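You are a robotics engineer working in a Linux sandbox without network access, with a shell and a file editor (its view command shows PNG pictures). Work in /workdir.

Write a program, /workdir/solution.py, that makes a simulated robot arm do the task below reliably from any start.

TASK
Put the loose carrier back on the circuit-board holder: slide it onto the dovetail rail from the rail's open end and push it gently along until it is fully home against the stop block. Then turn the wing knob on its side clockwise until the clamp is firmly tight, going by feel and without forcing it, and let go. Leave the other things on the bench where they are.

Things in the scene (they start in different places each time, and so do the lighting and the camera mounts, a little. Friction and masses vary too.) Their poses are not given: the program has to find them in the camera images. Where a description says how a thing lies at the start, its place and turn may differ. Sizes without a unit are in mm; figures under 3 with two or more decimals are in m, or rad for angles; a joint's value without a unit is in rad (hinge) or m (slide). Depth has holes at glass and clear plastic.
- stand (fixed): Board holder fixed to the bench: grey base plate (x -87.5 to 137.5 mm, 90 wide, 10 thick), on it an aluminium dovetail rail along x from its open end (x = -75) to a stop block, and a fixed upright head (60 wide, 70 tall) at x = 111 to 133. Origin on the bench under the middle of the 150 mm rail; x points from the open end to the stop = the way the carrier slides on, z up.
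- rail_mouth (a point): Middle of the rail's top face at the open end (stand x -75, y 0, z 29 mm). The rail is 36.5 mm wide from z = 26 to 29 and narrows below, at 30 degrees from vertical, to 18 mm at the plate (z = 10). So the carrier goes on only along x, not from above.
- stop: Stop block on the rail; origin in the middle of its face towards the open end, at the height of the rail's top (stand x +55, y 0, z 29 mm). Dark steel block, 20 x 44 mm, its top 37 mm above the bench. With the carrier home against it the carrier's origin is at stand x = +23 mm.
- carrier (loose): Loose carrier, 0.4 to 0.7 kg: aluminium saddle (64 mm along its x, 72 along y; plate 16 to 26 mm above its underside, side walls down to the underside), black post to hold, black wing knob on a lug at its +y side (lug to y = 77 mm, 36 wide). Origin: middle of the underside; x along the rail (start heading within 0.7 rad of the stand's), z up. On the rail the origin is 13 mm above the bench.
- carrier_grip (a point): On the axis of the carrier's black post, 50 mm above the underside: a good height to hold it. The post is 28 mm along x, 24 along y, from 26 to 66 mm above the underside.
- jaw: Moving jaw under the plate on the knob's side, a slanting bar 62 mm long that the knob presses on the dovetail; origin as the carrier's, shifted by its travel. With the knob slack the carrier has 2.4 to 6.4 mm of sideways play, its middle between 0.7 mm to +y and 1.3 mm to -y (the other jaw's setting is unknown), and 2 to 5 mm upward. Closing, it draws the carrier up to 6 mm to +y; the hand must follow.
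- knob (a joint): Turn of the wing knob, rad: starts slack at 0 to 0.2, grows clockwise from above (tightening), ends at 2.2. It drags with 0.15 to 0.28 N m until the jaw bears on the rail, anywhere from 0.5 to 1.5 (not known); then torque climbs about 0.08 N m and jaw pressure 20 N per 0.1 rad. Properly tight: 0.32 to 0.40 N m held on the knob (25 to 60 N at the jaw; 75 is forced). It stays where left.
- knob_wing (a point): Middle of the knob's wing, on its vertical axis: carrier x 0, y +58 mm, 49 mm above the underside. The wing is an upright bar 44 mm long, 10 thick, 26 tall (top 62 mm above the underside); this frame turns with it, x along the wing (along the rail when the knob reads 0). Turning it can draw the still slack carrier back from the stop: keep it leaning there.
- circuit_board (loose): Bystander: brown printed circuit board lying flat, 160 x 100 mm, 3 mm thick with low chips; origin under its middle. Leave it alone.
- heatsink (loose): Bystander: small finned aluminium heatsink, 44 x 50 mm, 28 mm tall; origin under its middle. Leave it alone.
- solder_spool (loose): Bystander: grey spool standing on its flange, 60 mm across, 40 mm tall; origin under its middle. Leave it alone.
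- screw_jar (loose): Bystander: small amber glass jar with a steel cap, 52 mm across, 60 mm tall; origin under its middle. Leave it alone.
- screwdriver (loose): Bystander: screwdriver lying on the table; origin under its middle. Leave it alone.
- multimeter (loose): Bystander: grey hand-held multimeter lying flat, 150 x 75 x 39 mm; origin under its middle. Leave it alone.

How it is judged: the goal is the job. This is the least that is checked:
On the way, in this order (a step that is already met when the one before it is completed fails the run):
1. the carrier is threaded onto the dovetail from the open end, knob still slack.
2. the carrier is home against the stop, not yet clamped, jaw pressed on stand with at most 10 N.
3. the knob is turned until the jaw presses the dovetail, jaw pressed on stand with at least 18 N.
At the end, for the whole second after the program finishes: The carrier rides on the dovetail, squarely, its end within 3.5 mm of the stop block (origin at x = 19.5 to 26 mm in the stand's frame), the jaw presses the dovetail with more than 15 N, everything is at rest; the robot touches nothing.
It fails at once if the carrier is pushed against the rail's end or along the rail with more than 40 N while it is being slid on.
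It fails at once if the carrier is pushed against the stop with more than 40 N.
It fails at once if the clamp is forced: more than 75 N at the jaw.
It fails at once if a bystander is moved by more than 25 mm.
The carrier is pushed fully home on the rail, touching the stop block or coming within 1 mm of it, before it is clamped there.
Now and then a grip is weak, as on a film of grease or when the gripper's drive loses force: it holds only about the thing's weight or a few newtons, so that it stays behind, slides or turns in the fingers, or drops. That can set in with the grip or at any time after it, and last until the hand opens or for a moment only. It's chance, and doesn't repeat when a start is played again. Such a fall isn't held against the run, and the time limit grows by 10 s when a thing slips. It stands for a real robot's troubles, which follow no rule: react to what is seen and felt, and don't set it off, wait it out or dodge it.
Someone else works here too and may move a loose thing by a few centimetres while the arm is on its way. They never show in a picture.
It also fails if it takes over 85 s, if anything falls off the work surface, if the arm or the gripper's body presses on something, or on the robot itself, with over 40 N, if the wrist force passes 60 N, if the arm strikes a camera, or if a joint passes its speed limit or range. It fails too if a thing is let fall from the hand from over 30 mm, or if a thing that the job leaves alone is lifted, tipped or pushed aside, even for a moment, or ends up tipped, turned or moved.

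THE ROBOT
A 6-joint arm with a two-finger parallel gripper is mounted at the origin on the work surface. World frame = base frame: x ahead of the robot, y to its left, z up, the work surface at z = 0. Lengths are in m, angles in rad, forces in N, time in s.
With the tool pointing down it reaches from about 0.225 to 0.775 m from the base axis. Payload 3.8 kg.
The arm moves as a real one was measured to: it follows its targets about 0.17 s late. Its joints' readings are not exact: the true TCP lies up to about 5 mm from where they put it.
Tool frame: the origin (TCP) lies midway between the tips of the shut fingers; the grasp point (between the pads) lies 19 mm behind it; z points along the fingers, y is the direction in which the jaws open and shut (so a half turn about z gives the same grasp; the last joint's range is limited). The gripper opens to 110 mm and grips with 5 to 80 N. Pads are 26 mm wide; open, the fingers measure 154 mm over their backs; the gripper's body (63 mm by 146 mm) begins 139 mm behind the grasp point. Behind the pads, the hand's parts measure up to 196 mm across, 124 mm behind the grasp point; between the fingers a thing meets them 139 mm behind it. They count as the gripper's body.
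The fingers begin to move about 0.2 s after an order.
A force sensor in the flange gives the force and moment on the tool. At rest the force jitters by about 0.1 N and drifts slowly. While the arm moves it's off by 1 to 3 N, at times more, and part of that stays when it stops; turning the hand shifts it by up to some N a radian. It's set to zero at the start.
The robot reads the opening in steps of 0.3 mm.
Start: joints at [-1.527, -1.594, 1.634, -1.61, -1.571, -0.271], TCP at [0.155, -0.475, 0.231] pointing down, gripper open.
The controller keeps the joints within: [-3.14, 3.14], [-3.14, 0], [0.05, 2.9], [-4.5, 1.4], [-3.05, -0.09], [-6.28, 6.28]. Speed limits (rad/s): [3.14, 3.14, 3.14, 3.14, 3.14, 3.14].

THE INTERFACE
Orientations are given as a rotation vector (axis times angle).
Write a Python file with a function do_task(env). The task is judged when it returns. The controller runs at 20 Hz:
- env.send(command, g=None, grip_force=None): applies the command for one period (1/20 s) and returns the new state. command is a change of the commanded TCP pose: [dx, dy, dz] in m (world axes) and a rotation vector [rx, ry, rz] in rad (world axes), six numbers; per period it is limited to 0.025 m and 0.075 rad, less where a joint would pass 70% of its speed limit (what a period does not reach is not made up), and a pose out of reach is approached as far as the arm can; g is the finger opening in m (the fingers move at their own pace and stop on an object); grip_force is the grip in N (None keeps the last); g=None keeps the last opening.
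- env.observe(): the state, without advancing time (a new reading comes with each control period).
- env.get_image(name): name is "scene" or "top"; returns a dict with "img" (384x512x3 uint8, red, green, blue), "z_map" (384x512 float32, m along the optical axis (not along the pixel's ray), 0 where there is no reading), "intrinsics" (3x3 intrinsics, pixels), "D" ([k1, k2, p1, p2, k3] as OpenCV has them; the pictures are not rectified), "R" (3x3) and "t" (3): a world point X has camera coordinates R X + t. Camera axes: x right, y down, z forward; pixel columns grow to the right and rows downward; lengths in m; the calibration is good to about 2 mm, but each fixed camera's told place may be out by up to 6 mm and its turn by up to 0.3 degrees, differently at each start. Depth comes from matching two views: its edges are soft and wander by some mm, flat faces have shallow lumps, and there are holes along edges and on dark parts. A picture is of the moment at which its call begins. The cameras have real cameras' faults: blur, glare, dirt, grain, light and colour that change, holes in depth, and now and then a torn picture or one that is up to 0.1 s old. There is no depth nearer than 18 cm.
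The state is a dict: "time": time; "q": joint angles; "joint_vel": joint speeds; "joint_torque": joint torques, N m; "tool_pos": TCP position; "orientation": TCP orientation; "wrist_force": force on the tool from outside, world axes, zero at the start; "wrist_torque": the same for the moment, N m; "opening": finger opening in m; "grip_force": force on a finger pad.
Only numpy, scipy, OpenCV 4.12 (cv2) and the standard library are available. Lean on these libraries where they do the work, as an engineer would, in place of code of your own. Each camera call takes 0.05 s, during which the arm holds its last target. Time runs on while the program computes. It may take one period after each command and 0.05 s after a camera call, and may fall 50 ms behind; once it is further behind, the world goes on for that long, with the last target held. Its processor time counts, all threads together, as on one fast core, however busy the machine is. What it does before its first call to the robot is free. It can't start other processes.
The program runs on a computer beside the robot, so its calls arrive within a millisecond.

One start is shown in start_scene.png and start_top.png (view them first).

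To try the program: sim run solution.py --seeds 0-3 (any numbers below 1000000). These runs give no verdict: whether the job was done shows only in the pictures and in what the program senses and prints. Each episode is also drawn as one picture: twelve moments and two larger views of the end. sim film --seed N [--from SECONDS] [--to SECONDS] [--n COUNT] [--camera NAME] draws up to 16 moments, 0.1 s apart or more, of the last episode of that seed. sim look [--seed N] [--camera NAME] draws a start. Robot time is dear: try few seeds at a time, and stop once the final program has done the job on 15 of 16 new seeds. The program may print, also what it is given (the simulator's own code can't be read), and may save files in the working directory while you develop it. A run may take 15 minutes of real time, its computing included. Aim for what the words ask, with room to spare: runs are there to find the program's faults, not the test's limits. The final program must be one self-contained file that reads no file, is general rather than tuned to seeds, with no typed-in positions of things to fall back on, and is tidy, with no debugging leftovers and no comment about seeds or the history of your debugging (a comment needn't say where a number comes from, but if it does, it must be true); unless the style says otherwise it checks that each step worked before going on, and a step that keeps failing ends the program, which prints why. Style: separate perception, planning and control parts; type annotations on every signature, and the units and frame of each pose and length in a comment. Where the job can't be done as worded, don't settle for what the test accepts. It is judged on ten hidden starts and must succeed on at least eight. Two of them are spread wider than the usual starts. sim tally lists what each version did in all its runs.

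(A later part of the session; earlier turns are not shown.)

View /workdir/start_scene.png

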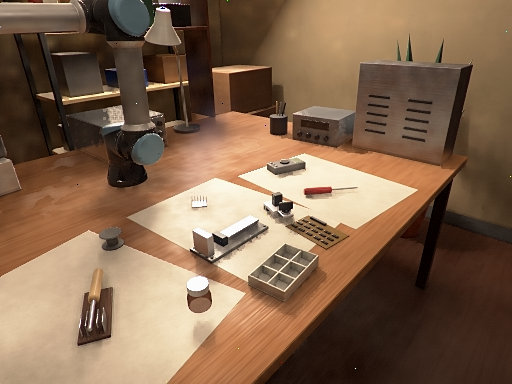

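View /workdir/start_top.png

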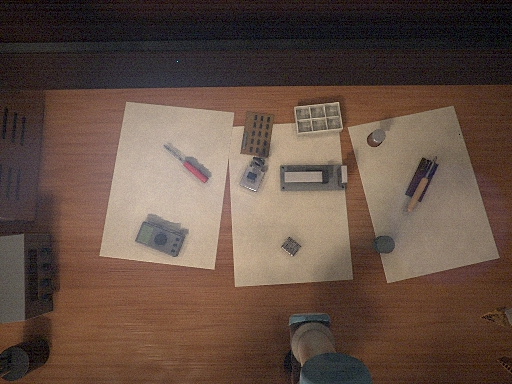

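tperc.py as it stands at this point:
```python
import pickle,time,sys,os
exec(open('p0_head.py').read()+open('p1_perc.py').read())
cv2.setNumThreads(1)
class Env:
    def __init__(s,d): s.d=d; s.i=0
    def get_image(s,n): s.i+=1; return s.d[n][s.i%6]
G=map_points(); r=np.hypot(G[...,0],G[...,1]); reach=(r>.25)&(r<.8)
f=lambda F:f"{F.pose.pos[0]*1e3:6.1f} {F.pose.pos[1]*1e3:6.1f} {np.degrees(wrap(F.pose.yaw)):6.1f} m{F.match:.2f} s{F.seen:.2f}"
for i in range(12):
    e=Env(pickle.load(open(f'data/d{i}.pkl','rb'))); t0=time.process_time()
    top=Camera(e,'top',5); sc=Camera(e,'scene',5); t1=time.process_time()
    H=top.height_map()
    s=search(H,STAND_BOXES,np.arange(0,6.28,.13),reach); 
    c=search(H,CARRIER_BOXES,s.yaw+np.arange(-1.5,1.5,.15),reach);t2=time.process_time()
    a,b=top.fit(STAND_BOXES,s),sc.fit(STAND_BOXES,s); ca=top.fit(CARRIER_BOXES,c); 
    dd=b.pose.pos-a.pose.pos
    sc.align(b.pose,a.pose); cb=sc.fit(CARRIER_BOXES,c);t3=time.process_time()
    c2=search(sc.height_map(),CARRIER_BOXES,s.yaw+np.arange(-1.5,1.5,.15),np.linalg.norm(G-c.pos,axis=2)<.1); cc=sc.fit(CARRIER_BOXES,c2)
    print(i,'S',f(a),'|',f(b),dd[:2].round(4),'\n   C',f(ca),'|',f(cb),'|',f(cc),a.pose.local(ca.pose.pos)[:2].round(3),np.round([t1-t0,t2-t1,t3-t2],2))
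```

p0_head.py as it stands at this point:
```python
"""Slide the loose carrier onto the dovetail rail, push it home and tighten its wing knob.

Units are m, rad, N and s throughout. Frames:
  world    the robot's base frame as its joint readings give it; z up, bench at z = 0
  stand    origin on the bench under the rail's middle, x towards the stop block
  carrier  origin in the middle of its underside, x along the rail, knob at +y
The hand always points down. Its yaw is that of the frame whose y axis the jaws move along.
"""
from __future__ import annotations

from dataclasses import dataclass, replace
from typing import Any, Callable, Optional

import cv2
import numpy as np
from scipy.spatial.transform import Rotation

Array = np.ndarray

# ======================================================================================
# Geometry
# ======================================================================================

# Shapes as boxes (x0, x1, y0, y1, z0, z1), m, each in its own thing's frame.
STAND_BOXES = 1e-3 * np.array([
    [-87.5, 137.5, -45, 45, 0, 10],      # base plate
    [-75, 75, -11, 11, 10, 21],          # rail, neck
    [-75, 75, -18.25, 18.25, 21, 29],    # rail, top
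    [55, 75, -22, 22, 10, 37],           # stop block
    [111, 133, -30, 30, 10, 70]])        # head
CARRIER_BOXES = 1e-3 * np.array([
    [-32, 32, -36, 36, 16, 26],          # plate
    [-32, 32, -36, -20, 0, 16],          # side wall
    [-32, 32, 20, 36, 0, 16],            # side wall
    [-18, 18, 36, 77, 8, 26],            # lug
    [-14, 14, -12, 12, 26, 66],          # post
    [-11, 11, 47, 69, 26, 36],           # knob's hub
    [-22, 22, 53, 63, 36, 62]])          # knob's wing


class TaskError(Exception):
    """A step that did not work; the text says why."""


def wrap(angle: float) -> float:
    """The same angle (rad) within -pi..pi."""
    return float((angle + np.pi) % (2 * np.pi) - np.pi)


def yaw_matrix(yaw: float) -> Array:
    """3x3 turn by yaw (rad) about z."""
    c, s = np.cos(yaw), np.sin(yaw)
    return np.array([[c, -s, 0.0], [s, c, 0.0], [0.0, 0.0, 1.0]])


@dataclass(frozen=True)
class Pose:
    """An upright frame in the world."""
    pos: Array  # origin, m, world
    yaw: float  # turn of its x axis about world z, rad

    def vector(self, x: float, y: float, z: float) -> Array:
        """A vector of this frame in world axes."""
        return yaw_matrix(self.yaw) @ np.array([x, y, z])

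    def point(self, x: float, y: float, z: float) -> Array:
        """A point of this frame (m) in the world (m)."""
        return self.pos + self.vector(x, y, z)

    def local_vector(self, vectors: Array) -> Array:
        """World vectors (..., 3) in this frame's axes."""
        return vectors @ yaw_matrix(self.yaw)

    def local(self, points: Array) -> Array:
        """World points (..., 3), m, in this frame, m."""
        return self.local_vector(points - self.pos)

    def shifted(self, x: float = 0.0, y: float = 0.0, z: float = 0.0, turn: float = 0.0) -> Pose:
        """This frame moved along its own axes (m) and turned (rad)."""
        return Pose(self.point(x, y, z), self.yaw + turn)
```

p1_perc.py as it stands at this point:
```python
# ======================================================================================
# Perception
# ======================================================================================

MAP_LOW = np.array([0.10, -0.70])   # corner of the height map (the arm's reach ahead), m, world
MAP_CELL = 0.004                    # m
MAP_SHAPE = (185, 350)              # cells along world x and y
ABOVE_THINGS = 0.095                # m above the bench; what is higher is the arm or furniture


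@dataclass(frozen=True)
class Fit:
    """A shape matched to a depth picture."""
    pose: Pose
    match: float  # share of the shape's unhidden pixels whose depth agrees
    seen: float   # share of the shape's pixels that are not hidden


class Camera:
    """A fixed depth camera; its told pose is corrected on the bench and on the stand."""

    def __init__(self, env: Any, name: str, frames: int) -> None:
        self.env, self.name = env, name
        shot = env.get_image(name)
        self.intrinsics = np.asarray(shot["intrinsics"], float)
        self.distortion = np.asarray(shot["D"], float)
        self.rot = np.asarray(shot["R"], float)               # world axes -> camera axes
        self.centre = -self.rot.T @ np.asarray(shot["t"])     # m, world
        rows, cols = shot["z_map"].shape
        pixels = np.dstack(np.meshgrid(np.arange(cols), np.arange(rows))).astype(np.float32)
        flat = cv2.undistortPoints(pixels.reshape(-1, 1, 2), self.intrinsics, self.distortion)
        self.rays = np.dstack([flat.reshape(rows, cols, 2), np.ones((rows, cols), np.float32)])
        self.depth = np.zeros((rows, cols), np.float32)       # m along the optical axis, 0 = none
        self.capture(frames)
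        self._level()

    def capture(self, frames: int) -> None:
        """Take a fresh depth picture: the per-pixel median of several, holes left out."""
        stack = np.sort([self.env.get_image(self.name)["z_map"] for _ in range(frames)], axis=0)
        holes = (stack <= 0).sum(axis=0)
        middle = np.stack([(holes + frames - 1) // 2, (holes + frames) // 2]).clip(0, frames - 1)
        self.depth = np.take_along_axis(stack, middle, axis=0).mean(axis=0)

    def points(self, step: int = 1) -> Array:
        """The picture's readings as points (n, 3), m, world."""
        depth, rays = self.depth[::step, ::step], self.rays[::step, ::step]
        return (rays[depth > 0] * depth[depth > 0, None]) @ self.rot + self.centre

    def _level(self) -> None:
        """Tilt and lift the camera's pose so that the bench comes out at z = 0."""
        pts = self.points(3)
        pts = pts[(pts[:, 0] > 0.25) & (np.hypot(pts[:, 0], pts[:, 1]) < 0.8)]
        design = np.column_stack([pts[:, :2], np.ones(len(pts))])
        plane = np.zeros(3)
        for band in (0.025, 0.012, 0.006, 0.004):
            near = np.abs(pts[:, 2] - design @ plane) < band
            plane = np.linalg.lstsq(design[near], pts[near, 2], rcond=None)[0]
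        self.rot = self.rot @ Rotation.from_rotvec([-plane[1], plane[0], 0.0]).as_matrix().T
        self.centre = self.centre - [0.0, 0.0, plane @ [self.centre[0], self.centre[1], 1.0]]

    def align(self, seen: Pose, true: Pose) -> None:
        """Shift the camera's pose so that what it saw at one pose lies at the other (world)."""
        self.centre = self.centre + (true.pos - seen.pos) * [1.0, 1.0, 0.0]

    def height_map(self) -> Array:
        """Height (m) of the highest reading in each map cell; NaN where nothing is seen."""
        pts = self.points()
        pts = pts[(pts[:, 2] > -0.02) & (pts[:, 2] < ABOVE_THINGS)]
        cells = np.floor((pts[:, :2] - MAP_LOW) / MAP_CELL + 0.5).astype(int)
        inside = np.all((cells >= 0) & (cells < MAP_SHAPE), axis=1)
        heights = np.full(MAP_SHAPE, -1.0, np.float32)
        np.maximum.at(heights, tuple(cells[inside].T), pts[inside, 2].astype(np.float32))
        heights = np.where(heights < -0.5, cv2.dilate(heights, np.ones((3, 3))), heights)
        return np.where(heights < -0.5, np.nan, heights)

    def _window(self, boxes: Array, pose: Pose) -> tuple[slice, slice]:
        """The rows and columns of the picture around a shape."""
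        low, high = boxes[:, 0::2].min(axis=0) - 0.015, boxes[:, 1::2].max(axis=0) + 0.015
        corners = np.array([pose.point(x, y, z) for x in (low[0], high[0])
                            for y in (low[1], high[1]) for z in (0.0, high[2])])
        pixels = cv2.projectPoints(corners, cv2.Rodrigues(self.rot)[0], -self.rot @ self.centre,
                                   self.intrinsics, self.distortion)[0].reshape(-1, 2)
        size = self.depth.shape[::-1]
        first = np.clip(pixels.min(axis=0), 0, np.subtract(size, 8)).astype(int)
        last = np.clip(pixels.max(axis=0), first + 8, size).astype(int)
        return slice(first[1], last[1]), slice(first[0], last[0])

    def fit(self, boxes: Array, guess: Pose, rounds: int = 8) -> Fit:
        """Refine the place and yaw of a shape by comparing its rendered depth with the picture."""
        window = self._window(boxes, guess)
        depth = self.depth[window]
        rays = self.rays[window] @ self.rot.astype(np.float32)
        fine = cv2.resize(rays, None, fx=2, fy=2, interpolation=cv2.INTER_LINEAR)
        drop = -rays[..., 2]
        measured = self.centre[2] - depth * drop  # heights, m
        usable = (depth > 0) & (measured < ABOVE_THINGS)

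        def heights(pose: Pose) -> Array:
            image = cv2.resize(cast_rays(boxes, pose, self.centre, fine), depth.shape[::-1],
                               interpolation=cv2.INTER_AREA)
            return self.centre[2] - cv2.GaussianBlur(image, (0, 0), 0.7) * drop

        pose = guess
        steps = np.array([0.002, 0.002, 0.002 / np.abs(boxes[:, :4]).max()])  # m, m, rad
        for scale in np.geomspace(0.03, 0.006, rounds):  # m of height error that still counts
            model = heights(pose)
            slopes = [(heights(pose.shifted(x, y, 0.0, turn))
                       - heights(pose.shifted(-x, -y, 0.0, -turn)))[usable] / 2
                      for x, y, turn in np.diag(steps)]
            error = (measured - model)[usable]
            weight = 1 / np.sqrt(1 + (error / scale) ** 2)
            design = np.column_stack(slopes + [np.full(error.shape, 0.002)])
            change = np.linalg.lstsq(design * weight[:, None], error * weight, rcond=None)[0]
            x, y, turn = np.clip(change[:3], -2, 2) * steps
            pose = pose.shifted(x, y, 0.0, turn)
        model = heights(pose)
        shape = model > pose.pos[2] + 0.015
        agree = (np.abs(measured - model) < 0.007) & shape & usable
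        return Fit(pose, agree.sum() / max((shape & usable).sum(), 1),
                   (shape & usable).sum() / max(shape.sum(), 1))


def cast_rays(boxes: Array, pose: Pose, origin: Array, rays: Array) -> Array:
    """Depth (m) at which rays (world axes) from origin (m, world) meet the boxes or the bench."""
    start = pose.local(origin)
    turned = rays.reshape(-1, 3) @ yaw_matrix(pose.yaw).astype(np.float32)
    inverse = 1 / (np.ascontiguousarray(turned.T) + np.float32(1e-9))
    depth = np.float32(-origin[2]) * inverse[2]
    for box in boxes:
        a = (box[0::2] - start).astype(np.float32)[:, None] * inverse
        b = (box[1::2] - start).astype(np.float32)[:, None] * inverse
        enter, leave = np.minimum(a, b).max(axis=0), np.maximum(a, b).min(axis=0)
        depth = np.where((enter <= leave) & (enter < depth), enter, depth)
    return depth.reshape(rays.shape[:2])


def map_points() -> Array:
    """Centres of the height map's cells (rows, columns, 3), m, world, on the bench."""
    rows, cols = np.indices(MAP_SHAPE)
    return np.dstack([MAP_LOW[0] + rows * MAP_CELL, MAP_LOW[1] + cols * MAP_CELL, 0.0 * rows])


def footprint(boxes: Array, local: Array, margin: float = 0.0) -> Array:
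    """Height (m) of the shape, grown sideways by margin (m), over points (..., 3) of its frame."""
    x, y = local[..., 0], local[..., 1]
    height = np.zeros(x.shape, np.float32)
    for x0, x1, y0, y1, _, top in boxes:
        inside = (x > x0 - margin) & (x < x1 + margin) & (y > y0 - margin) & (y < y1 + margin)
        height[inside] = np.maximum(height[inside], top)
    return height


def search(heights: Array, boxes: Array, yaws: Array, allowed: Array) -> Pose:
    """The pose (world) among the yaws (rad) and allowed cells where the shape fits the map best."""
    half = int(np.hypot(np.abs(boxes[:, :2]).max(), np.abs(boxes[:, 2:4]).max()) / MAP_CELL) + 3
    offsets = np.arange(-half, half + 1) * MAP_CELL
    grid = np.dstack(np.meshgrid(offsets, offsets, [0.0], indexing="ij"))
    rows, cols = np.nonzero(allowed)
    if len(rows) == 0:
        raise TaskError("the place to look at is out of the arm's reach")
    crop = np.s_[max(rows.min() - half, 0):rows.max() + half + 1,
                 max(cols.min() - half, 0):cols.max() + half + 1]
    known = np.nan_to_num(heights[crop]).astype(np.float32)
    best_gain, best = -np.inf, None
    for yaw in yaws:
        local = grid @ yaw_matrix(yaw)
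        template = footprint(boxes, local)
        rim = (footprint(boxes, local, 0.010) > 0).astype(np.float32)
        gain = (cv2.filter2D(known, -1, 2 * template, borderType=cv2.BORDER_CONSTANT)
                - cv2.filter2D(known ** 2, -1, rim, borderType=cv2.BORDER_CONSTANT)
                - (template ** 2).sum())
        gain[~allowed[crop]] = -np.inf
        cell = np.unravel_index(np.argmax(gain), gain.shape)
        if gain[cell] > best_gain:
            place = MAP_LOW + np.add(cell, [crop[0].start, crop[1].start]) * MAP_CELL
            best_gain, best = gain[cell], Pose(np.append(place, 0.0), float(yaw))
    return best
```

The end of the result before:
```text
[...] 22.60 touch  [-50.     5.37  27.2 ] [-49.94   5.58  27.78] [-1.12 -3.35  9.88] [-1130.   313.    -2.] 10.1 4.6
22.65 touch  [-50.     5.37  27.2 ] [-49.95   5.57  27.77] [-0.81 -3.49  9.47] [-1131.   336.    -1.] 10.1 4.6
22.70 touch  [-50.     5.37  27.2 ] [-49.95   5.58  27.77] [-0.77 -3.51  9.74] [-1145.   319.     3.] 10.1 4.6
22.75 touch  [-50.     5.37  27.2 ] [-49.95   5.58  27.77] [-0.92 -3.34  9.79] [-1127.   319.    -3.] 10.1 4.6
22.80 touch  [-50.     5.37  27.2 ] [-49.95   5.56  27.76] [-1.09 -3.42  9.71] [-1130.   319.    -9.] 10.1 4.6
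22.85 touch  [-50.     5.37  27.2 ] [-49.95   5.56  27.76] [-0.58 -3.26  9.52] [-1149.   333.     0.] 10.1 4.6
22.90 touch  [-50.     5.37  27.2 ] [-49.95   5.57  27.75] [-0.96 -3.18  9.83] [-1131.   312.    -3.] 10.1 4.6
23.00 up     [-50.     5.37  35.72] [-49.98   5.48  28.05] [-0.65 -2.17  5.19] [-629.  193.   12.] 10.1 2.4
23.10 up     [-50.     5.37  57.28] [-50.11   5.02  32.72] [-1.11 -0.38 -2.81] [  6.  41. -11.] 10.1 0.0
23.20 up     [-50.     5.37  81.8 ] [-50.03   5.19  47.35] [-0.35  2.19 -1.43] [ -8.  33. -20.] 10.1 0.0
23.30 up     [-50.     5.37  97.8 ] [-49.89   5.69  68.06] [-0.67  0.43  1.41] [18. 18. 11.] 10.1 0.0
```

```bash
cd /workdir; python3 - <<'E'
s=open('p0_head.py').read()
s=s.replace('''

class TaskError(Exception):''','''
# Places along the stand's x, m.
PLATE_END_X = -0.0875
MOUTH_X = -0.075
HEAD_X = 0.122
HOME_X = 0.023                      # carrier's origin against the stop
SADDLE_HALF = 0.032                 # from the carrier's origin to its ends
STAGING_X = -0.140                  # carrier's origin, clear of the stand
# Heights of the carrier's underside above the bench, m.
PLATE_Z = 0.010
RIDE_Z = 0.013
# Widths between the jaws, m.
HEAD_WIDTH, RAIL_WIDTH, POST_WIDTH, WING_WIDTH = 0.022, 0.0365, 0.024, 0.010
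KNOB_Y = 0.058                      # knob's axis, m, carrier frame


class TaskError(Exception):''')
s=s.replace("from dataclasses import dataclass, replace\nfrom typing import Any, Callable, Optional","from dataclasses import dataclass\nfrom typing import Any, Callable, Optional")
s=s.replace('''        return Pose(self.point(x, y, z), self.yaw + turn)
''','''        return Pose(self.point(x, y, z), self.yaw + turn)

    def at_height(self, z: float) -> Pose:
        """This frame at another world z (m)."""
        return Pose(np.array([self.pos[0], self.pos[1], z]), self.yaw)

    def towards(self, other: Pose, share: float) -> Pose:
        """The pose a share (0..1) of the way to another."""
        return Pose(self.pos + share * (other.pos - self.pos),
                    self.yaw + share * (other.yaw - self.yaw))
''')
open('p0_head.py','w').write(s)
s=open('p1_perc.py').read()
s=s.replace("MAP_CELL = 0.004 ","MAP_CELL = 0.006 ").replace("(185, 350)","(124, 234)")
s=s.replace('''        return (rays[depth > 0] * depth[depth > 0, None]) @ self.rot + self.centre''',
'''        cloud = cv2.transform(rays * depth[..., None], np.column_stack([self.rot.T, self.centre]))
        if crisp:
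            spread = cv2.morphologyEx(depth, cv2.MORPH_GRADIENT, np.ones((3, 3)))
            return cloud[(depth > 0) & (spread < 0.03)]
        return cloud[depth > 0]''')
s=s.replace('''    def points(self, step: int = 1) -> Array:
        """The picture's readings as points (n, 3), m, world."""''','''    def points(self, step: int = 1, crisp: bool = False) -> Array:
        """The picture's readings as points (n, 3), m, world; crisp leaves out depth edges."""''')
s=s.replace('''        heights = np.where(heights < -0.5, cv2.dilate(heights, np.ones((3, 3))), heights)
        return np.where(heights < -0.5, np.nan, heights)''','''        return np.where(heights < -0.5, cv2.dilate(heights, np.ones((3, 3))), heights).clip(0)''')
s=s.replace("NaN where nothing is seen","0 where nothing is seen")
s=s.replace("known = np.nan_to_num(heights[crop]).astype(np.float32)","known = heights[crop].astype(np.float32)")
s+='''class Vision:
    """Finds the stand and the carrier, and keeps a cloud of the things on the bench."""

    def __init__(self, env: Any) -> None:
        self.top = Camera(env, "top", 5)
        self.side = Camera(env, "scene", 5)
        self.cells = map_points()
        radius = np.hypot(self.cells[..., 0], self.cells[..., 1])
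        self.reachable = (radius > 0.225) & (radius < 0.775)
        self.stand_from_top: Optional[Pose] = None
        self.carrier_from_side: Optional[Fit] = None

    def refresh(self) -> None:
        """Take new pictures with both cameras."""
        self.top.capture(5)
        self.side.capture(5)

    def find_stand(self) -> Pose:
        """The stand's pose (world), as far as the cameras can tell it."""
        guess = search(self.top.height_map(), STAND_BOXES, np.arange(-np.pi, np.pi, 0.2),
                       self.reachable)
        top = self.top.fit(STAND_BOXES, guess, rounds=10)
        if top.match < GOOD_MATCH:
            raise TaskError(f"the stand is not seen (match {top.match:.2f})")
        self.stand_from_top = stand = top.pose
        side = self.side.fit(STAND_BOXES, top.pose)
        if side.match > GOOD_MATCH:
            stand = top.pose.towards(side.pose, 0.5)
            self.side.align(side.pose, top.pose)
        return stand

    def calibrate(self, stand: Pose) -> None:
        """Shift both cameras to agree with the stand's pose (world) as the hand has felt it."""
        self.top.align(self.stand_from_top, stand)
        self.side.align(self.stand_from_top, stand)
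        self.stand_from_top = stand

    def find_carrier(self, stand: Pose) -> Pose:
        """The carrier's pose (world) in the last pictures, on the bench or on the stand."""
        heights = self.top.height_map()
        under = footprint(STAND_BOXES, stand.local(self.cells), MAP_CELL)
        heights[(under > 0) & (heights < under + 0.008)] = 0.0
        guess = search(heights, CARRIER_BOXES, stand.yaw + np.arange(-1.6, 1.7, 0.2),
                       self.reachable)
        top = self.top.fit(CARRIER_BOXES, guess.at_height(resting_height(stand, guess)))
        top = self.top.fit(CARRIER_BOXES, top.pose.at_height(resting_height(stand, top.pose)), 4)
        if top.match < FAIR_MATCH or top.seen < 0.7:
            raise TaskError(f"no upright carrier is seen (match {top.match:.2f})")
        self.carrier_from_side = self.side.fit(CARRIER_BOXES, top.pose)
        return top.pose

    def carrier_has_moved(self) -> bool:
        """Look from the side, under the hand, whether the carrier has left where it was found."""
        before = self.carrier_from_side
        self.side.capture(5)
        now = self.side.fit(CARRIER_BOXES, before.pose, rounds=6)
        if min(before.seen, now.seen) < 0.5 or before.match < FAIR_MATCH:
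            return False
        return bool(np.linalg.norm(now.pose.pos - before.pose.pos) > 0.004
                    or abs(now.pose.yaw - before.pose.yaw) > 0.15
                    or now.match < before.match - 0.2)

    def obstacles(self, carrier: Pose) -> Array:
        """Points (n, 3), m, world, on whatever stands on the bench besides the carrier."""
        pts = np.vstack([self.top.points(), self.side.points(crisp=True)])
        pts = pts[(pts[:, 2] > 0.012) & (pts[:, 2] < ABOVE_THINGS)]
        pts = pts[np.hypot(pts[:, 0], pts[:, 1]) < 0.9]
        return pts[footprint(CARRIER_BOXES, carrier.local(pts), 0.014) == 0]


'''
s=s.replace('''

@dataclass(frozen=True)
class Fit:''','''GOOD_MATCH, FAIR_MATCH = 0.7, 0.5   # shares of a shape's pixels that must agree


@dataclass(frozen=True)
class Fit:''')
s=s.replace('''class Vision:''','''def resting_height(stand: Pose, carrier: Pose) -> float:
    """Height (m) of the carrier's origin: on the rail, astride the plate's end, or on the bench."""
    x, y, _ = stand.local(carrier.pos)
    if abs(y) > 0.07 or not PLATE_END_X - SADDLE_HALF - 0.003 < x < HEAD_X:
        return 0.0
    square = abs(y) < 0.009 and abs(wrap(carrier.yaw - stand.yaw)) < 0.25
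    return RIDE_Z if square and x > MOUTH_X else RIDE_Z / 2


class Vision:''')
open('p1_perc.py','w').write(s)
E
cat > p2_plan.py <<'E'
# ======================================================================================
# Planning
# ======================================================================================

HOVER_Z = 0.105         # TCP above everything on the bench, m, world
POST_TCP_Z = 0.035      # TCP when holding the post, m above the carrier's underside
WING_TCP_Z = 0.041      # TCP when holding the wing, m above the carrier's underside
WING_START = 0.1        # middle of the knob's starting range, rad clockwise
KNOB_TRAVEL = 2.0       # most that the hand turns the knob, rad
# Where to offer the carrier to the rail, in turn: stand y and lift above its riding height, m.
ENTRY_OFFSETS = 1e-3 * np.array([[-1.0, 0.8], [0.2, 0.8], [-2.2, 0.8], [-1.0, 1.8],
                                 [-1.0, 0.0], [1.3, 1.2], [-3.2, 1.2]])


def unwound(pose: Pose, hand_yaw: float) -> Pose:
    """The pose with the yaw (rad) that leaves the last joint room for the knob's clockwise turn."""
    middle = hand_yaw + 0.8
    return Pose(pose.pos, middle + wrap(pose.yaw - middle))


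def out_of_view(hand: Pose) -> Pose:
    """A hand pose (world) swung about the base, so that the top camera sees what was under it."""
    return Pose(yaw_matrix(-0.6) @ hand.at_height(0.14).pos, hand.yaw)


def carry_height(start: Pose, goal: Pose, obstacles: Array) -> float:
    """Lowest safe height (m) of the carrier's underside on the straight way between two poses."""
    swept = np.zeros(len(obstacles), bool)
    for share in np.linspace(0.0, 1.0, 25):
        swept |= footprint(CARRIER_BOXES[[0, 3]], start.towards(goal, share).local(obstacles),
                           0.012) > 0
    tops = np.sort(obstacles[swept, 2])
    strays = 4
    return max(float(tops[-strays - 1]) + 0.018, 0.022) if len(tops) > strays else 0.022


def tight_torque(drag: float) -> float:
    """Knob torque (N m) in the middle of 0.32..0.40 N m and of 25..60 N at the jaw."""
    per_newton = 0.08 / 20
    low, high = max(0.32, drag + 25 * per_newton), min(0.40, drag + 60 * per_newton)
    return float(np.clip((low + high) / 2, 0.35, 0.39))


E
cat > p3_ctrl.py <<'E'
# ======================================================================================
# Control
# ======================================================================================

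PERIOD = 0.05           # s
LEVER = 0.335           # from the force sensor down to the fingertips, m
TURN_RATE = 1.3         # peak rate of the hand's free turns, rad/s
FIRM_GRIP, LIGHT_GRIP = 60.0, 5.0   # N


class GripLost(TaskError):
    """The held thing has slipped or the grip has gone weak."""


class Arm:
    """The arm with its hand pointing down: smooth moves, guarded moves, gripping and feeling."""

    def __init__(self, env: Any) -> None:
        self.env = env
        self.state = env.observe()
        self.rotation = Rotation.from_rotvec(self.state["orientation"])  # commanded, world
        jaws = self.rotation.as_matrix()[:, 1]
        self.target = Pose(np.array(self.state["tool_pos"]),             # commanded TCP, world
                           wrap(np.arctan2(jaws[1], jaws[0]) - np.pi / 2))
        self.zero = np.zeros(4)                  # reading with nothing touched, as in raw()
        self.held_width: Optional[float] = None  # opening on the held thing, m

    @property
    def pose(self) -> Pose:
        """The TCP's pose (world) by the joints' readings."""
        jaws = Rotation.from_rotvec(self.state["orientation"]).as_matrix()[:, 1]
        lag = wrap(np.arctan2(jaws[1], jaws[0]) - np.pi / 2 - self.target.yaw)
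        return Pose(np.array(self.state["tool_pos"]), self.target.yaw + lag)

    def raw(self) -> Array:
        """Force x, y, z (N, world) and moment about z (N m) on the hand, not zeroed.

        The sideways forces come from the moments, which are far steadier than the force readings.
        """
        moment = self.state["wrist_torque"]
        return np.array([-moment[1] / LEVER, moment[0] / LEVER,
                         self.state["wrist_force"][2], moment[2]])

    def force(self) -> Array:
        """Force on the hand since the last tare, N, world."""
        return (self.raw() - self.zero)[:3]

    def average(self, periods: int) -> Array:
        """Hold still and return the mean of raw()."""
        readings = []
        for _ in range(periods):
            self.step(self.target)
            readings.append(self.raw())
        return np.mean(readings, axis=0)

    def tare(self, periods: int = 4) -> None:
        """Take the present load as zero."""
        self.zero = self.average(periods)

    def step(self, target: Pose, opening: Optional[float] = None,
             grip: Optional[float] = None) -> None:
        """Command a TCP pose (world), opening (m) and grip (N) for a period; watch the grip."""
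        rotation = Rotation.from_matrix(yaw_matrix(target.yaw) @ np.diag([-1.0, 1.0, -1.0]))
        change = np.append(target.pos - self.target.pos,
                           (rotation * self.rotation.inv()).as_rotvec())
        self.state = self.env.send(change, opening, grip)
        self.target, self.rotation = target, rotation
        if self.held_width is not None and (
                abs(self.state["opening"] - self.held_width) > 0.002
                or self.state["grip_force"] < FIRM_GRIP / 3):
            self.held_width = None
            raise GripLost("the grip gave way")

    def wait(self, seconds: float) -> None:
        """Hold the commanded pose."""
        for _ in range(round(seconds / PERIOD)):
            self.step(self.target)

    def halt(self) -> None:
        """Stop where the hand is now, without running out its lag."""
        here = self.pose
        gap = max(np.linalg.norm(here.pos - self.target.pos) / 0.02,
                  abs(here.yaw - self.target.yaw) / 0.07)
        start, periods = self.target, int(gap) + 1
        for i in range(periods):
            self.step(start.towards(here, (i + 1) / periods))

    def move(self, goal: Pose, speed: float = 0.35, settle: float = 0.3,
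             stop: Optional[Callable[[], bool]] = None) -> bool:
        """Go straight to a TCP pose (world) at a peak speed (m/s), then wait settle (s).

        Returns False if stop() ended the move.
        """
        start = self.target
        distance = float(np.linalg.norm(goal.pos - start.pos))
        cruise = max(distance / speed, abs(goal.yaw - start.yaw) / TURN_RATE, PERIOD)
        ramp = min(cruise, 0.1 + distance / cruise + 0.2 * abs(goal.yaw - start.yaw) / cruise)
        rates = np.convolve(np.ones(int(np.ceil(cruise / PERIOD))),
                            np.ones(int(np.ceil(ramp / PERIOD))))
        shares = np.append(np.cumsum(rates) / rates.sum(), np.ones(round(settle / PERIOD)))
        for share in shares:
            self.step(start.towards(goal, share))
            if stop is not None and stop():
                self.halt()
                return False
        return True

    def move_guarded(self, goal: Pose, speed: float, limit: float, what: str) -> None:
        """Move as move() does; on a force over limit (N) draw back a little and give up."""
        start = self.target
        if not self.move(goal, speed, stop=lambda: np.linalg.norm(self.force()) > limit):
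            way = start.pos - goal.pos
            back = 0.004 * way / max(np.linalg.norm(way), 0.004)
            self.step(Pose(self.target.pos + back, self.target.yaw))
            raise TaskError(f"the hand met something while {what}")

    def rise(self) -> None:
        """Go straight up to where the hand is clear of everything."""
        self.move(self.target.at_height(max(HOVER_Z, self.target.pos[2])), 0.2, settle=0.1)

    def open(self, opening: float) -> None:
        """Open the fingers to a width (m) and wait for them."""
        self.held_width = None
        self.step(self.target, opening, FIRM_GRIP)
        for _ in range(20):
            self.step(self.target)
            if abs(self.state["opening"] - opening) < 0.002:
                return
        raise TaskError("the fingers do not open")

    def close(self, grip: float) -> None:
        """Close the fingers with a force (N) and wait until they have stopped."""
        self.step(self.target, 0.0, grip)
        self.wait(0.3)
        for _ in range(20):
            before = self.state["opening"]
            self.wait(0.1)
            if abs(self.state["opening"] - before) < 0.0004:
                return

    def grip(self, width: float, what: str) -> None:
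        """Grip a thing of a known width (m) firmly; from then on step() watches the grip."""
        self.close(FIRM_GRIP)
        opening = self.state["opening"]
        if self.state["grip_force"] < FIRM_GRIP / 2:
            raise GripLost(f"the grip on {what} is weak")
        if not max(width - 0.008, 0.002) < opening < width + 0.002:
            raise TaskError(f"the fingers closed to {opening * 1e3:.1f} mm, not on {what}")
        self.held_width = opening

    def pinch(self, width: float, what: str) -> Array:
        """Close lightly on a fixed part of a known width (m); return its middle (m, world)."""
        self.close(LIGHT_GRIP)
        start, calm = self.target, 0
        for _ in range(60):
            push = start.local_vector(self.force())[1]
            slack = max(self.state["opening"] - width, 0.0) / 2
            middle = (start.local(self.pose.pos)[1] + slack * np.clip(push / LIGHT_GRIP, -1, 1)
                      + push / 15e3)
            calm = calm + 1 if abs(push) < 0.8 else 0
            if calm == 3:
                if abs(self.state["opening"] - width) < 0.004:
                    return start.point(0.0, middle, 0.0)
                break
            self.step(start.shifted(y=float(np.clip(middle, -0.02, 0.02))))
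        raise TaskError(f"{what} is not felt between the fingers")

    def touch_down(self, lowest: float, speed: float) -> Optional[float]:
        """Sink at speed (m/s) until the load is borne; return the TCP's z (m) at first touch.

        Returns None if nothing is met above the world z lowest (m).
        """
        self.tare()
        trace = []
        while self.pose.pos[2] > lowest:
            self.step(self.target.shifted(z=-speed * PERIOD))
            trace.append((self.force()[2], self.pose.pos[2]))
            if trace[-1][0] > 4.0:
                for _ in range(3):
                    self.step(self.target)
                    trace.append((self.force()[2], self.pose.pos[2]))
                forces, heights = np.array(trace[-8:]).T
                pressed = forces > 1.5
                if np.ptp(forces[pressed]) < 1.5:
                    return float(heights[pressed][0])
                return float(np.polyfit(forces[pressed], heights[pressed], 1)[1])
        return None


def beyond(value: float, band: float) -> float:
    """The part of a value that lies outside -band..band."""
    return float(value - np.clip(value, -band, band))


E
cat > p4_task.py <<'E'
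# ======================================================================================
# The job
# ======================================================================================

POST_OPENING = 0.042    # clears the post and, with the finger's back, the wing, m
WING_OPENING = 0.030    # clears the wing and, with the finger's back, the post, m
YIELD = 0.0004          # speed at which the hand gives way to a force, m/s per N


class Job:
    """The steps of the task, each with its check, and the retries."""

    def __init__(self, env: Any) -> None:
        self.arm = Arm(env)
        self.vision = Vision(env)
        self.stand = Pose(np.zeros(3), 0.0)  # world; set by locate_stand()
        self.pictures_fresh = True           # whether nothing has been handled since the last look
        self.knob_turn = WING_START          # rad clockwise from along the rail
        self.drag: Optional[float] = None    # torque of the slack knob, N m

    def run(self) -> None:
        """Do the whole task."""
        self.retry("locating the stand", self.locate_stand, self.clear_stand, 3)
        self.retry("mounting the carrier", self.mount_carrier, self.abandon_carrier, 5)
        knob = self.let_go_at_home()
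        zeros = self.sweep_sensor(knob)
        self.retry("tightening the knob", lambda: self.tighten(knob, zeros), self.abandon_knob, 4)
        self.arm.rise()
        self.arm.wait(0.3)

    def retry(self, name: str, attempt: Callable[[], None], tidy: Callable[[], None],
              tries: int) -> None:
        """Run a step, tidying up after each failure, until it works or the tries are spent."""
        for _ in range(tries):
            try:
                return attempt()
            except TaskError as error:
                print(f"{self.arm.state['time']:.1f} s, {name}: {error}")
                tidy()
        raise TaskError(f"{name} failed {tries} times")

    def along_rail(self) -> Array:
        """The TCP's position in the stand's frame, m."""
        return self.stand.local(self.arm.pose.pos)

    # ---- the stand

    def locate_stand(self) -> None:
        """See the stand, then feel its head and its rail: the cameras alone are too coarse."""
        if not self.pictures_fresh:
            self.vision.refresh()
        self.pictures_fresh = False
        stand = unwound(self.vision.find_stand(), self.arm.target.yaw)
        head = self.feel(stand.shifted(HEAD_X, 0.0, 0.055, np.pi / 2), HEAD_WIDTH, 0.075, "the head")
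        stand = stand.shifted(x=stand.local(head)[0] - HEAD_X)
        rail = self.feel(stand.shifted(MOUTH_X + 0.018, 0.0, 0.019), RAIL_WIDTH, 0.036, "the rail")
        self.stand = stand.shifted(y=stand.local(rail)[1])
        self.vision.calibrate(self.stand)
        self.pictures_fresh = True

    def feel(self, at: Pose, width: float, clear_z: float, what: str) -> Array:
        """Pinch a part of the stand at a TCP pose (world), coming down slowly from clear_z (m).

        Returns the middle (m, world) of the part, whose width (m) is known.
        """
        arm, opening = self.arm, width + 0.030
        arm.step(arm.target, opening, FIRM_GRIP)
        arm.move(at.at_height(HOVER_Z), 0.4, settle=0.1)
        arm.move(at.at_height(clear_z + 0.002), 0.2)
        arm.tare(2)
        arm.move_guarded(at, 0.03, 8.0, f"reaching for {what}")
        arm.tare()
        middle = arm.pinch(width, what)
        arm.open(opening)
        arm.rise()
        return middle

    def clear_stand(self) -> None:
        """After a failed touch, take the hand off the stand and out of the picture."""
        self.arm.open(0.07)
        self.arm.rise()
        if np.linalg.norm(self.arm.target.pos[2] - HOVER_Z) < 0.01:
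            self.arm.move(out_of_view(self.arm.target))

    # ---- the carrier

    def mount_carrier(self) -> None:
        """Take the carrier from wherever it lies and bring it home on the rail."""
        carrier = self.grasp_carrier()
        if 0 < carrier.pos[2] < RIDE_Z:
            self.abandon_carrier()
            carrier = self.grasp_carrier()
        if carrier.pos[2] < RIDE_Z:
            self.carry_to_mouth(carrier)
            self.thread(self.feel_plate())
        else:
            self.arm.tare()
        self.slide_home()

    def hover_over_carrier(self) -> Pose:
        """Bring the open hand above the carrier, checking that it is still there; its pose."""
        arm = self.arm
        arm.step(arm.target, POST_OPENING, FIRM_GRIP)
        for _ in range(3):
            if not self.pictures_fresh:
                if arm.target.pos[2] < HOVER_Z + 0.01:
                    arm.move(out_of_view(arm.target), 0.4)
                self.vision.refresh()
            self.pictures_fresh = False
            carrier = self.vision.find_carrier(self.stand)
            if carrier.pos[2] == RIDE_Z:
                carrier = Pose(carrier.pos, self.stand.yaw)
            arm.move(carrier.at_height(HOVER_Z), 0.4)
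            if not self.vision.carrier_has_moved():
                return carrier
            print(f"{arm.state['time']:.1f} s: the carrier has been moved, looking again")
        raise TaskError("the carrier does not stay where it is seen")

    def grasp_carrier(self) -> Pose:
        """Grip the post across the carrier's y, which centres it; return the carrier's pose."""
        arm, carrier = self.arm, self.hover_over_carrier()
        arm.tare(2)
        arm.move(carrier.shifted(z=0.076), 0.15, settle=0.1)
        arm.move_guarded(carrier.shifted(z=POST_TCP_Z), 0.03, 7.0, "reaching for the post")
        arm.tare()
        arm.grip(POST_WIDTH, "the post")
        return carrier

    def carry_to_mouth(self, carrier: Pose) -> None:
        """Lift the carrier from its pose (world), weigh it, and bring it before the rail."""
        arm = self.arm
        staging = self.stand.shifted(STAGING_X, ENTRY_OFFSETS[0, 0])
        height = POST_TCP_Z + carry_height(carrier, staging, self.vision.obstacles(carrier))
        unloaded = arm.zero[2]
        arm.move(arm.target.at_height(height), 0.08)
        arm.tare()
        if unloaded - arm.zero[2] < 2.0:
            raise GripLost("the carrier stayed behind")

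        def dragging() -> bool:
            return bool(np.linalg.norm(arm.force()[:2]) > 2.5)

        if not arm.move(staging.at_height(height), 0.15, settle=0.1, stop=dragging):
            raise GripLost("the carrier drags")
        low = staging.at_height(POST_TCP_Z + PLATE_Z + 0.008)
        arm.move_guarded(low, 0.05, 9.0, "lowering the carrier")
        overlap = (MOUTH_X - PLATE_END_X) / 2
        arm.move_guarded(low.shifted(x=PLATE_END_X + overlap - SADDLE_HALF - STAGING_X), 0.03, 6.0,
                         "bringing the carrier over the plate")

    def feel_plate(self) -> float:
        """Touch the carrier's front on the base plate; return the TCP's z (m) for riding."""
        expected = POST_TCP_Z + PLATE_Z
        touch = self.arm.touch_down(expected - 0.004, 0.006)
        if touch is None or touch > expected + 0.004:
            raise GripLost("the carrier does not meet the base plate where it should")
        return touch + RIDE_Z - PLATE_Z

    def thread(self, ride_z: float) -> None:
        """Offer the carrier to the rail's mouth until it goes on; ride_z is the TCP's z (m)."""
        arm = self.arm
        x = self.along_rail()[0]
        for y, lift in ENTRY_OFFSETS:
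            start = self.stand.shifted(x, y, ride_z + lift)
            arm.move(start, 0.03, settle=0.35)
            start = Pose(2 * start.pos - arm.pose.pos, start.yaw)  # makes up for the arm's sag
            arm.move(start, 0.03, settle=0.1)
            arm.tare(3)
            inside = start.shifted(x=MOUTH_X - SADDLE_HALF + 0.009 - x)
            if arm.move(inside, 0.010, settle=0.1,
                        stop=lambda: self.stand.local_vector(arm.force())[0] < -6.0):
                return
            x = self.along_rail()[0] - 0.003
            print(f"{arm.state['time']:.1f} s: the carrier butts against the rail's end")
            arm.move(start.shifted(x=x - self.stand.local(start.pos)[0]), 0.03, settle=0.1)
        raise TaskError("the carrier does not go onto the rail")

    def slide_home(self) -> None:
        """Push the carrier along, giving way sideways and up, until it bears on the stop."""
        arm, push, pressed = self.arm, 10.0, 0
        for _ in range(round(16.0 / PERIOD)):
            force = self.stand.local_vector(arm.force())
            x = self.along_rail()[0]
            if x > HOME_X + 0.008:
                raise GripLost("the hand slides along the post")
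            pressed = pressed + 1 if -force[0] > 0.8 * push else 0
            if pressed >= 6 and x > HOME_X - 0.005:
                return
            if pressed >= 30:
                break
            speed = np.interp(x, [HOME_X - 0.018, HOME_X - 0.008], [0.022, 0.006])
            rates = [max(speed * (1 + force[0] / push), -0.005),
                     YIELD * beyond(force[1], 0.7), YIELD / 2 * beyond(force[2], 3.0)]
            arm.step(arm.target.shifted(*np.multiply(rates, PERIOD)))
        raise TaskError("the carrier sticks short of the stop")

    def abandon_carrier(self) -> None:
        """After a failure, leave the carrier standing on the rail or the bench, and lift off."""
        arm = self.arm
        arm.held_width = None
        arm.halt()
        x, y, _ = self.along_rail()
        at_stand = abs(y) < 0.07 and x > STAGING_X + 0.005
        between_fingers = abs(arm.state["opening"] - POST_WIDTH) < 0.008
        if between_fingers and not (at_stand and x > MOUTH_X + 0.005):
            if at_stand:
                arm.tare(2)
                back = self.stand.vector(STAGING_X - x, 0.0, 0.0)
                arm.move(Pose(arm.target.pos + back, arm.target.yaw), 0.03, settle=0.2,
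                         stop=lambda: np.linalg.norm(arm.force()) > 20.0)
            arm.wait(0.2)
            arm.touch_down(POST_TCP_Z - 0.002, 0.015)
        arm.open(POST_OPENING)
        arm.rise()

    def let_go_at_home(self) -> Pose:
        """Ease off and release the post; return the TCP's pose (world) for holding the wing."""
        arm = self.arm
        _, y, _ = self.along_rail()
        arm.held_width = None
        arm.halt()
        arm.wait(0.2)
        arm.open(POST_OPENING)
        arm.rise()
        return self.stand.shifted(HOME_X, y + KNOB_Y, RIDE_Z + WING_TCP_Z)

    # ---- the knob

    def sweep_sensor(self, knob: Pose) -> Array:
        """Turn the free hand there and back above the knob, since turning shifts the sensor's zero.

        Returns the zero as polynomials (3, 4) in the clockwise turn (rad) from the knob's pose.
        """
        arm, above = self.arm, knob.at_height(HOVER_Z)
        arm.step(arm.target, WING_OPENING)
        arm.move(above, 0.2)
        turns, readings = [], []

        def note() -> bool:
            turns.append(knob.yaw - arm.pose.yaw)
            readings.append(arm.raw())
            return False

        arm.move(above.shifted(turn=-KNOB_TRAVEL), stop=note)
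        arm.move(above.shifted(turn=-self.knob_turn), stop=note)
        return np.polyfit(turns, readings, 2)

    def tighten(self, knob: Pose, zeros: Array) -> None:
        """Grip the wing at its TCP pose (world), lean the carrier home and turn until tight."""
        arm = self.arm
        start = knob.shifted(turn=-self.knob_turn)
        arm.move(start.shifted(z=0.030), 0.15)
        arm.tare(2)
        arm.move_guarded(start, 0.03, 7.0, "reaching for the wing")

        def zero() -> Array:
            return np.polyval(zeros, knob.yaw - arm.pose.yaw)

        offset = arm.average(8) - zero()
        arm.grip(WING_WIDTH, "the wing")

        def follow(lean: Array, rate: float) -> float:
            """Lean (N, stand x and y) and turn (rad/s) for a period; the knob's torque, N m."""
            load = arm.raw() - zero() - offset
            force = knob.local_vector(load[:3])
            rates = [*(YIELD * (force[:2] + lean)), YIELD / 2 * beyond(force[2], 3.0)]
            arm.step(Pose(arm.target.pos + knob.vector(*rates) * PERIOD,
                          arm.target.yaw - rate * PERIOD))
            self.knob_turn = knob.yaw - arm.pose.yaw
            if np.linalg.norm(arm.pose.pos - knob.pos) > 0.011:
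                raise GripLost("the hand slides off the wing")
            return float(load[3])

        lean = np.array([8.0, 6.0])
        for _ in range(16):
            follow(lean * [1.0, 0.0], 0.0)
        torques, slack, first = [], [], self.knob_turn
        goal = tight_torque(self.drag or 0.2)
        while self.knob_turn < KNOB_TRAVEL:
            torque = float(np.mean(torques[-3:])) if torques else 0.0
            if torque >= goal:
                break
            torques.append(follow(lean, float(np.clip(2.0 * (goal - torque), 0.04, 0.35))))
            if self.drag is None and self.knob_turn > first + 0.1:
                slack.append(torques[-1])
                if self.knob_turn > first + 0.28:
                    self.drag = float(np.median(slack))
                    goal = tight_torque(self.drag)
        else:
            raise TaskError("the knob turns without getting tight")
        for _ in range(16):
            follow(0 * lean, 0.0)
        held = arm.average(8)[3]
        arm.open(WING_OPENING)
        arm.wait(0.15)
        held -= arm.average(8)[3]
        print(f"{arm.state['time']:.1f} s: knob at {self.knob_turn:.2f} rad, held {held:.3f} N m, "
              f"drag {self.drag} N m")

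    def abandon_knob(self) -> None:
        """After a failure, release the wing, so that the next grip cannot tighten it by closing."""
        self.arm.held_width = None
        self.arm.halt()
        self.arm.open(WING_OPENING)
        self.arm.move(self.arm.target.at_height(RIDE_Z + WING_TCP_Z + 0.030), 0.1, settle=0.1)
        self.knob_turn = max(self.knob_turn - 0.1, WING_START)


def do_task(env: Any) -> None:
    """Mount and clamp the carrier; print why if that cannot be done."""
    cv2.setNumThreads(1)
    try:
        Job(env).run()
    except TaskError as error:
        print(f"Giving up: {error}")
E
cat > dev_tail.py <<'E'


import pickle, sys, os, time as _t
class _Log:
    def __init__(s, env): s.env=env; s.log=[]; s.job=None
    def observe(s): return s.env.observe()
    def get_image(s,n): return s.env.get_image(n)
    def send(s,c,g=None,f=None):
        fr=sys._getframe(1); names=[]
        while fr:
            if isinstance(fr.f_locals.get('self'),Job): names.append(fr.f_code.co_name)
            fr=fr.f_back
        tag=names[0] if names else 'tighten'
        st=s.env.send(c,g,f)
        s.log.append(dict(st,tag=tag,cmd=s.job.arm.target.pos+c[:3],yaw=s.job.arm.pose.yaw,zero=s.job.arm.zero)); return st
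def do_task(env):
    cv2.setNumThreads(1)
    e=_Log(env); e.job=j=Job(e)
    try: j.run()
    except TaskError as er: print('Giving up',er)
    finally:
        name=f"logs/{int(j.stand.pos[0]*1e3)}_{int(j.stand.pos[1]*1e3)}.pkl"; print(name)
        pickle.dump((e.log,j.stand.pos,j.stand.yaw),open(name,'wb'))
E
cat > build.sh <<'E'
cat p0_head.py p1_perc.py p2_plan.py p3_ctrl.py p4_task.py > solution.py; cat solution.py dev_tail.py > dev.py
E
cat > pl.py <<'E'
import pickle,sys,numpy as np
from solution import Pose
log,p,y=pickle.load(open(sys.argv[1],'rb')); s=Pose(p,y)
t0,t1,st=float(sys.argv[2]),float(sys.argv[3]),int(sys.argv[4])
F=lambda v,f='%6.1f':' '.join(f%x for x in v)
for l in log[::st]:
    if t0<=l['time']<=t1:
        m=l['wrist_torque']; raw=np.array([-m[1]/.335,m[0]/.335,l['wrist_force'][2],m[2]])-l['zero']
        print(f"{l['time']:5.2f} {l['tag'][:11]:11} c",F(s.local(l['cmd'])*1e3),'p',F(s.local(l['tool_pos'])*1e3),f"{l['yaw']-y:6.3f} F",F(s.local_vector(raw[:3]),'%5.1f'),f"Mz {raw[3]:6.3f} o {l['opening']*1e3:.1f} {l['grip_force']:.0f}")
E
mkdir -p logs; sh build.sh
cat > tperc.py <<'E'
import pickle,time
from solution import *
cv2.setNumThreads(1)
class Env:
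    def __init__(s,d): s.d=d; s.i=0
    def get_image(s,n): s.i+=1; return s.d[n][s.i%6]
f=lambda p:f"{p.pos[0]*1e3:6.1f} {p.pos[1]*1e3:6.1f} {np.degrees(wrap(p.yaw)):6.1f}"
for i in range(12):
    e=Env(pickle.load(open(f'data/d{i}.pkl','rb'))); T=[time.process_time()]; k=lambda:T.append(time.process_time())
    v=Vision(e);k(); s=v.find_stand();k(); v.calibrate(s); c=v.find_carrier(s);k(); m=v.carrier_has_moved();k(); h=carry_height(c,s.shifted(STAGING_X),v.obstacles(c));k()
    print(i,f(s),'|',f(c),'|',f(v.carrier_from_side.pose),round(v.carrier_from_side.match,2),m,round(h,3),np.diff(T).round(2))
E
python3 tperc.py
```

```text
0  517.2  -69.8 -107.2 |  532.5  369.2  -56.8 |  530.2  375.8  -58.8 0.86 False 0.045 [1.66 0.61 0.4  0.27 0.02]
1  506.2   11.3 -104.0 |  518.0  287.8  -96.2 |  518.1  289.1  -97.8 0.9 False 0.022 [1.4  0.6  0.43 0.05 0.03]
2  438.7   -8.4  -87.4 |  419.8  303.3  -90.5 |  418.7  302.8  -90.3 0.87 False 0.022 [1.44 0.56 0.44 0.04 0.02]
3  619.1   -0.6 -104.2 |  555.9  242.4 -117.5 |  554.4  241.6 -116.2 0.88 False 0.022 [1.55 0.66 0.48 0.05 0.02]
4  573.4   60.0  -74.6 |  494.0  243.7 -110.6 |  493.9  246.8 -111.4 0.92 False 0.022 [0.35 0.73 0.55 0.06 0.03]
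5  418.9   87.9  -79.9 |  530.9  293.8  -80.4 |  531.4  294.0  -79.2 0.84 False 0.022 [0.09 0.6  0.46 0.06 0.02]
6  496.7   13.0  -94.4 |  493.5  356.9  -91.8 |  490.4  360.1  -92.0 0.88 False 0.022 [0.17 0.71 0.51 0.05 0.03]
7  489.4   63.4  -99.4 |  363.4  359.0  -72.7 |  361.9  367.3  -71.7 0.93 False 0.022 [0.71 0.6  0.43 0.04 0.02]
8  610.9  -50.2  -97.9 |  539.4  206.1 -130.4 |  536.3  207.6 -129.9 0.91 False 0.022 [0.17 0.76 0.56 0.05 0.03]
9  480.3 -147.8  -80.6 |  436.4  176.0  -57.6 |  435.9  178.7  -54.2 0.97 False 0.022 [0.1  0.61 0.45 0.05 0.03]
10  614.3  -12.1 -102.5 |  421.8  170.1  -80.8 |  421.3  168.6  -78.3 0.9 False 0.022 [0.12 0.64 0.48 0.06 0.03]
11  395.4 -138.7 -106.0 |  398.2  377.8 -105.1 |  394.8  383.1 -104.8 0.88 False 0.044 [0.12 0.68 0.41 0.04 0.02]
```

```bash
cd /workdir; python3 - <<'E'
s=open('p1_perc.py').read()
s=s.replace("plane = np.linalg.lstsq(design[near], pts[near, 2], rcond=None)[0]","plane = least_squares(design[near], pts[near, 2])")
s=s.replace("change = np.linalg.lstsq(design * weight[:, None], error * weight, rcond=None)[0]","change = least_squares(design * weight[:, None], error * weight)")
s=s.replace("design @ plane)","(design * plane).sum(axis=1))")
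s=s.replace('''def cast_rays(''','''def least_squares(design: Array, values: Array) -> Array:
    """Solve design @ x = values in the least-squares sense; zeros if there are too few rows."""
    if len(design) < design.shape[1]:
        return np.zeros(design.shape[1])
    return cv2.solve(design.astype(float), values.astype(float)[:, None],
                     flags=cv2.DECOMP_SVD | cv2.DECOMP_NORMAL)[1].ravel()


def cast_rays(''')
s=s.replace("turned = rays.reshape(-1, 3) @ yaw_matrix(pose.yaw).astype(np.float32)","turned = cv2.transform(rays, yaw_matrix(-pose.yaw)).reshape(-1, 3)")
open('p1_perc.py','w').write(s)
E
sh build.sh; python3 tperc.py | head -4; sim run dev.py --seeds 1
```

```text
0  517.2  -69.8 -107.2 |  532.5  369.2  -56.8 |  530.2  375.7  -58.8 0.86 False 0.045 [0.15 0.74 0.46 0.09 0.03]
1  506.2   11.3 -104.0 |  518.0  287.8  -96.2 |  518.1  289.1  -97.8 0.9 False 0.022 [1.62 0.64 0.53 0.06 0.04]
2  438.7   -8.4  -87.4 |  419.8  303.3  -90.5 |  418.7  302.8  -90.3 0.87 False 0.022 [0.17 0.65 0.55 0.06 0.03]
3  619.1   -0.6 -104.2 |  555.9  242.4 -117.5 |  554.4  241.6 -116.2 0.88 False 0.022 [0.12 0.77 0.53 0.07 0.02]
seed 1: ran (59.59 s, 0.44 s of it while the program computed)
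  peaks (forces smoothed over 0.04 s; joint_speed as a share of its limit): {'wrist_N': 11.01, 'joint_speed': 0.48}
  printed:
    57.3 s: knob at 1.55 rad, held 0.392 N m, drag 0.3027603710072397 N m
    logs/576_63.pkl
seed 1 drawn, picture: /workdir/pics/film_14_1.png
1 run
```

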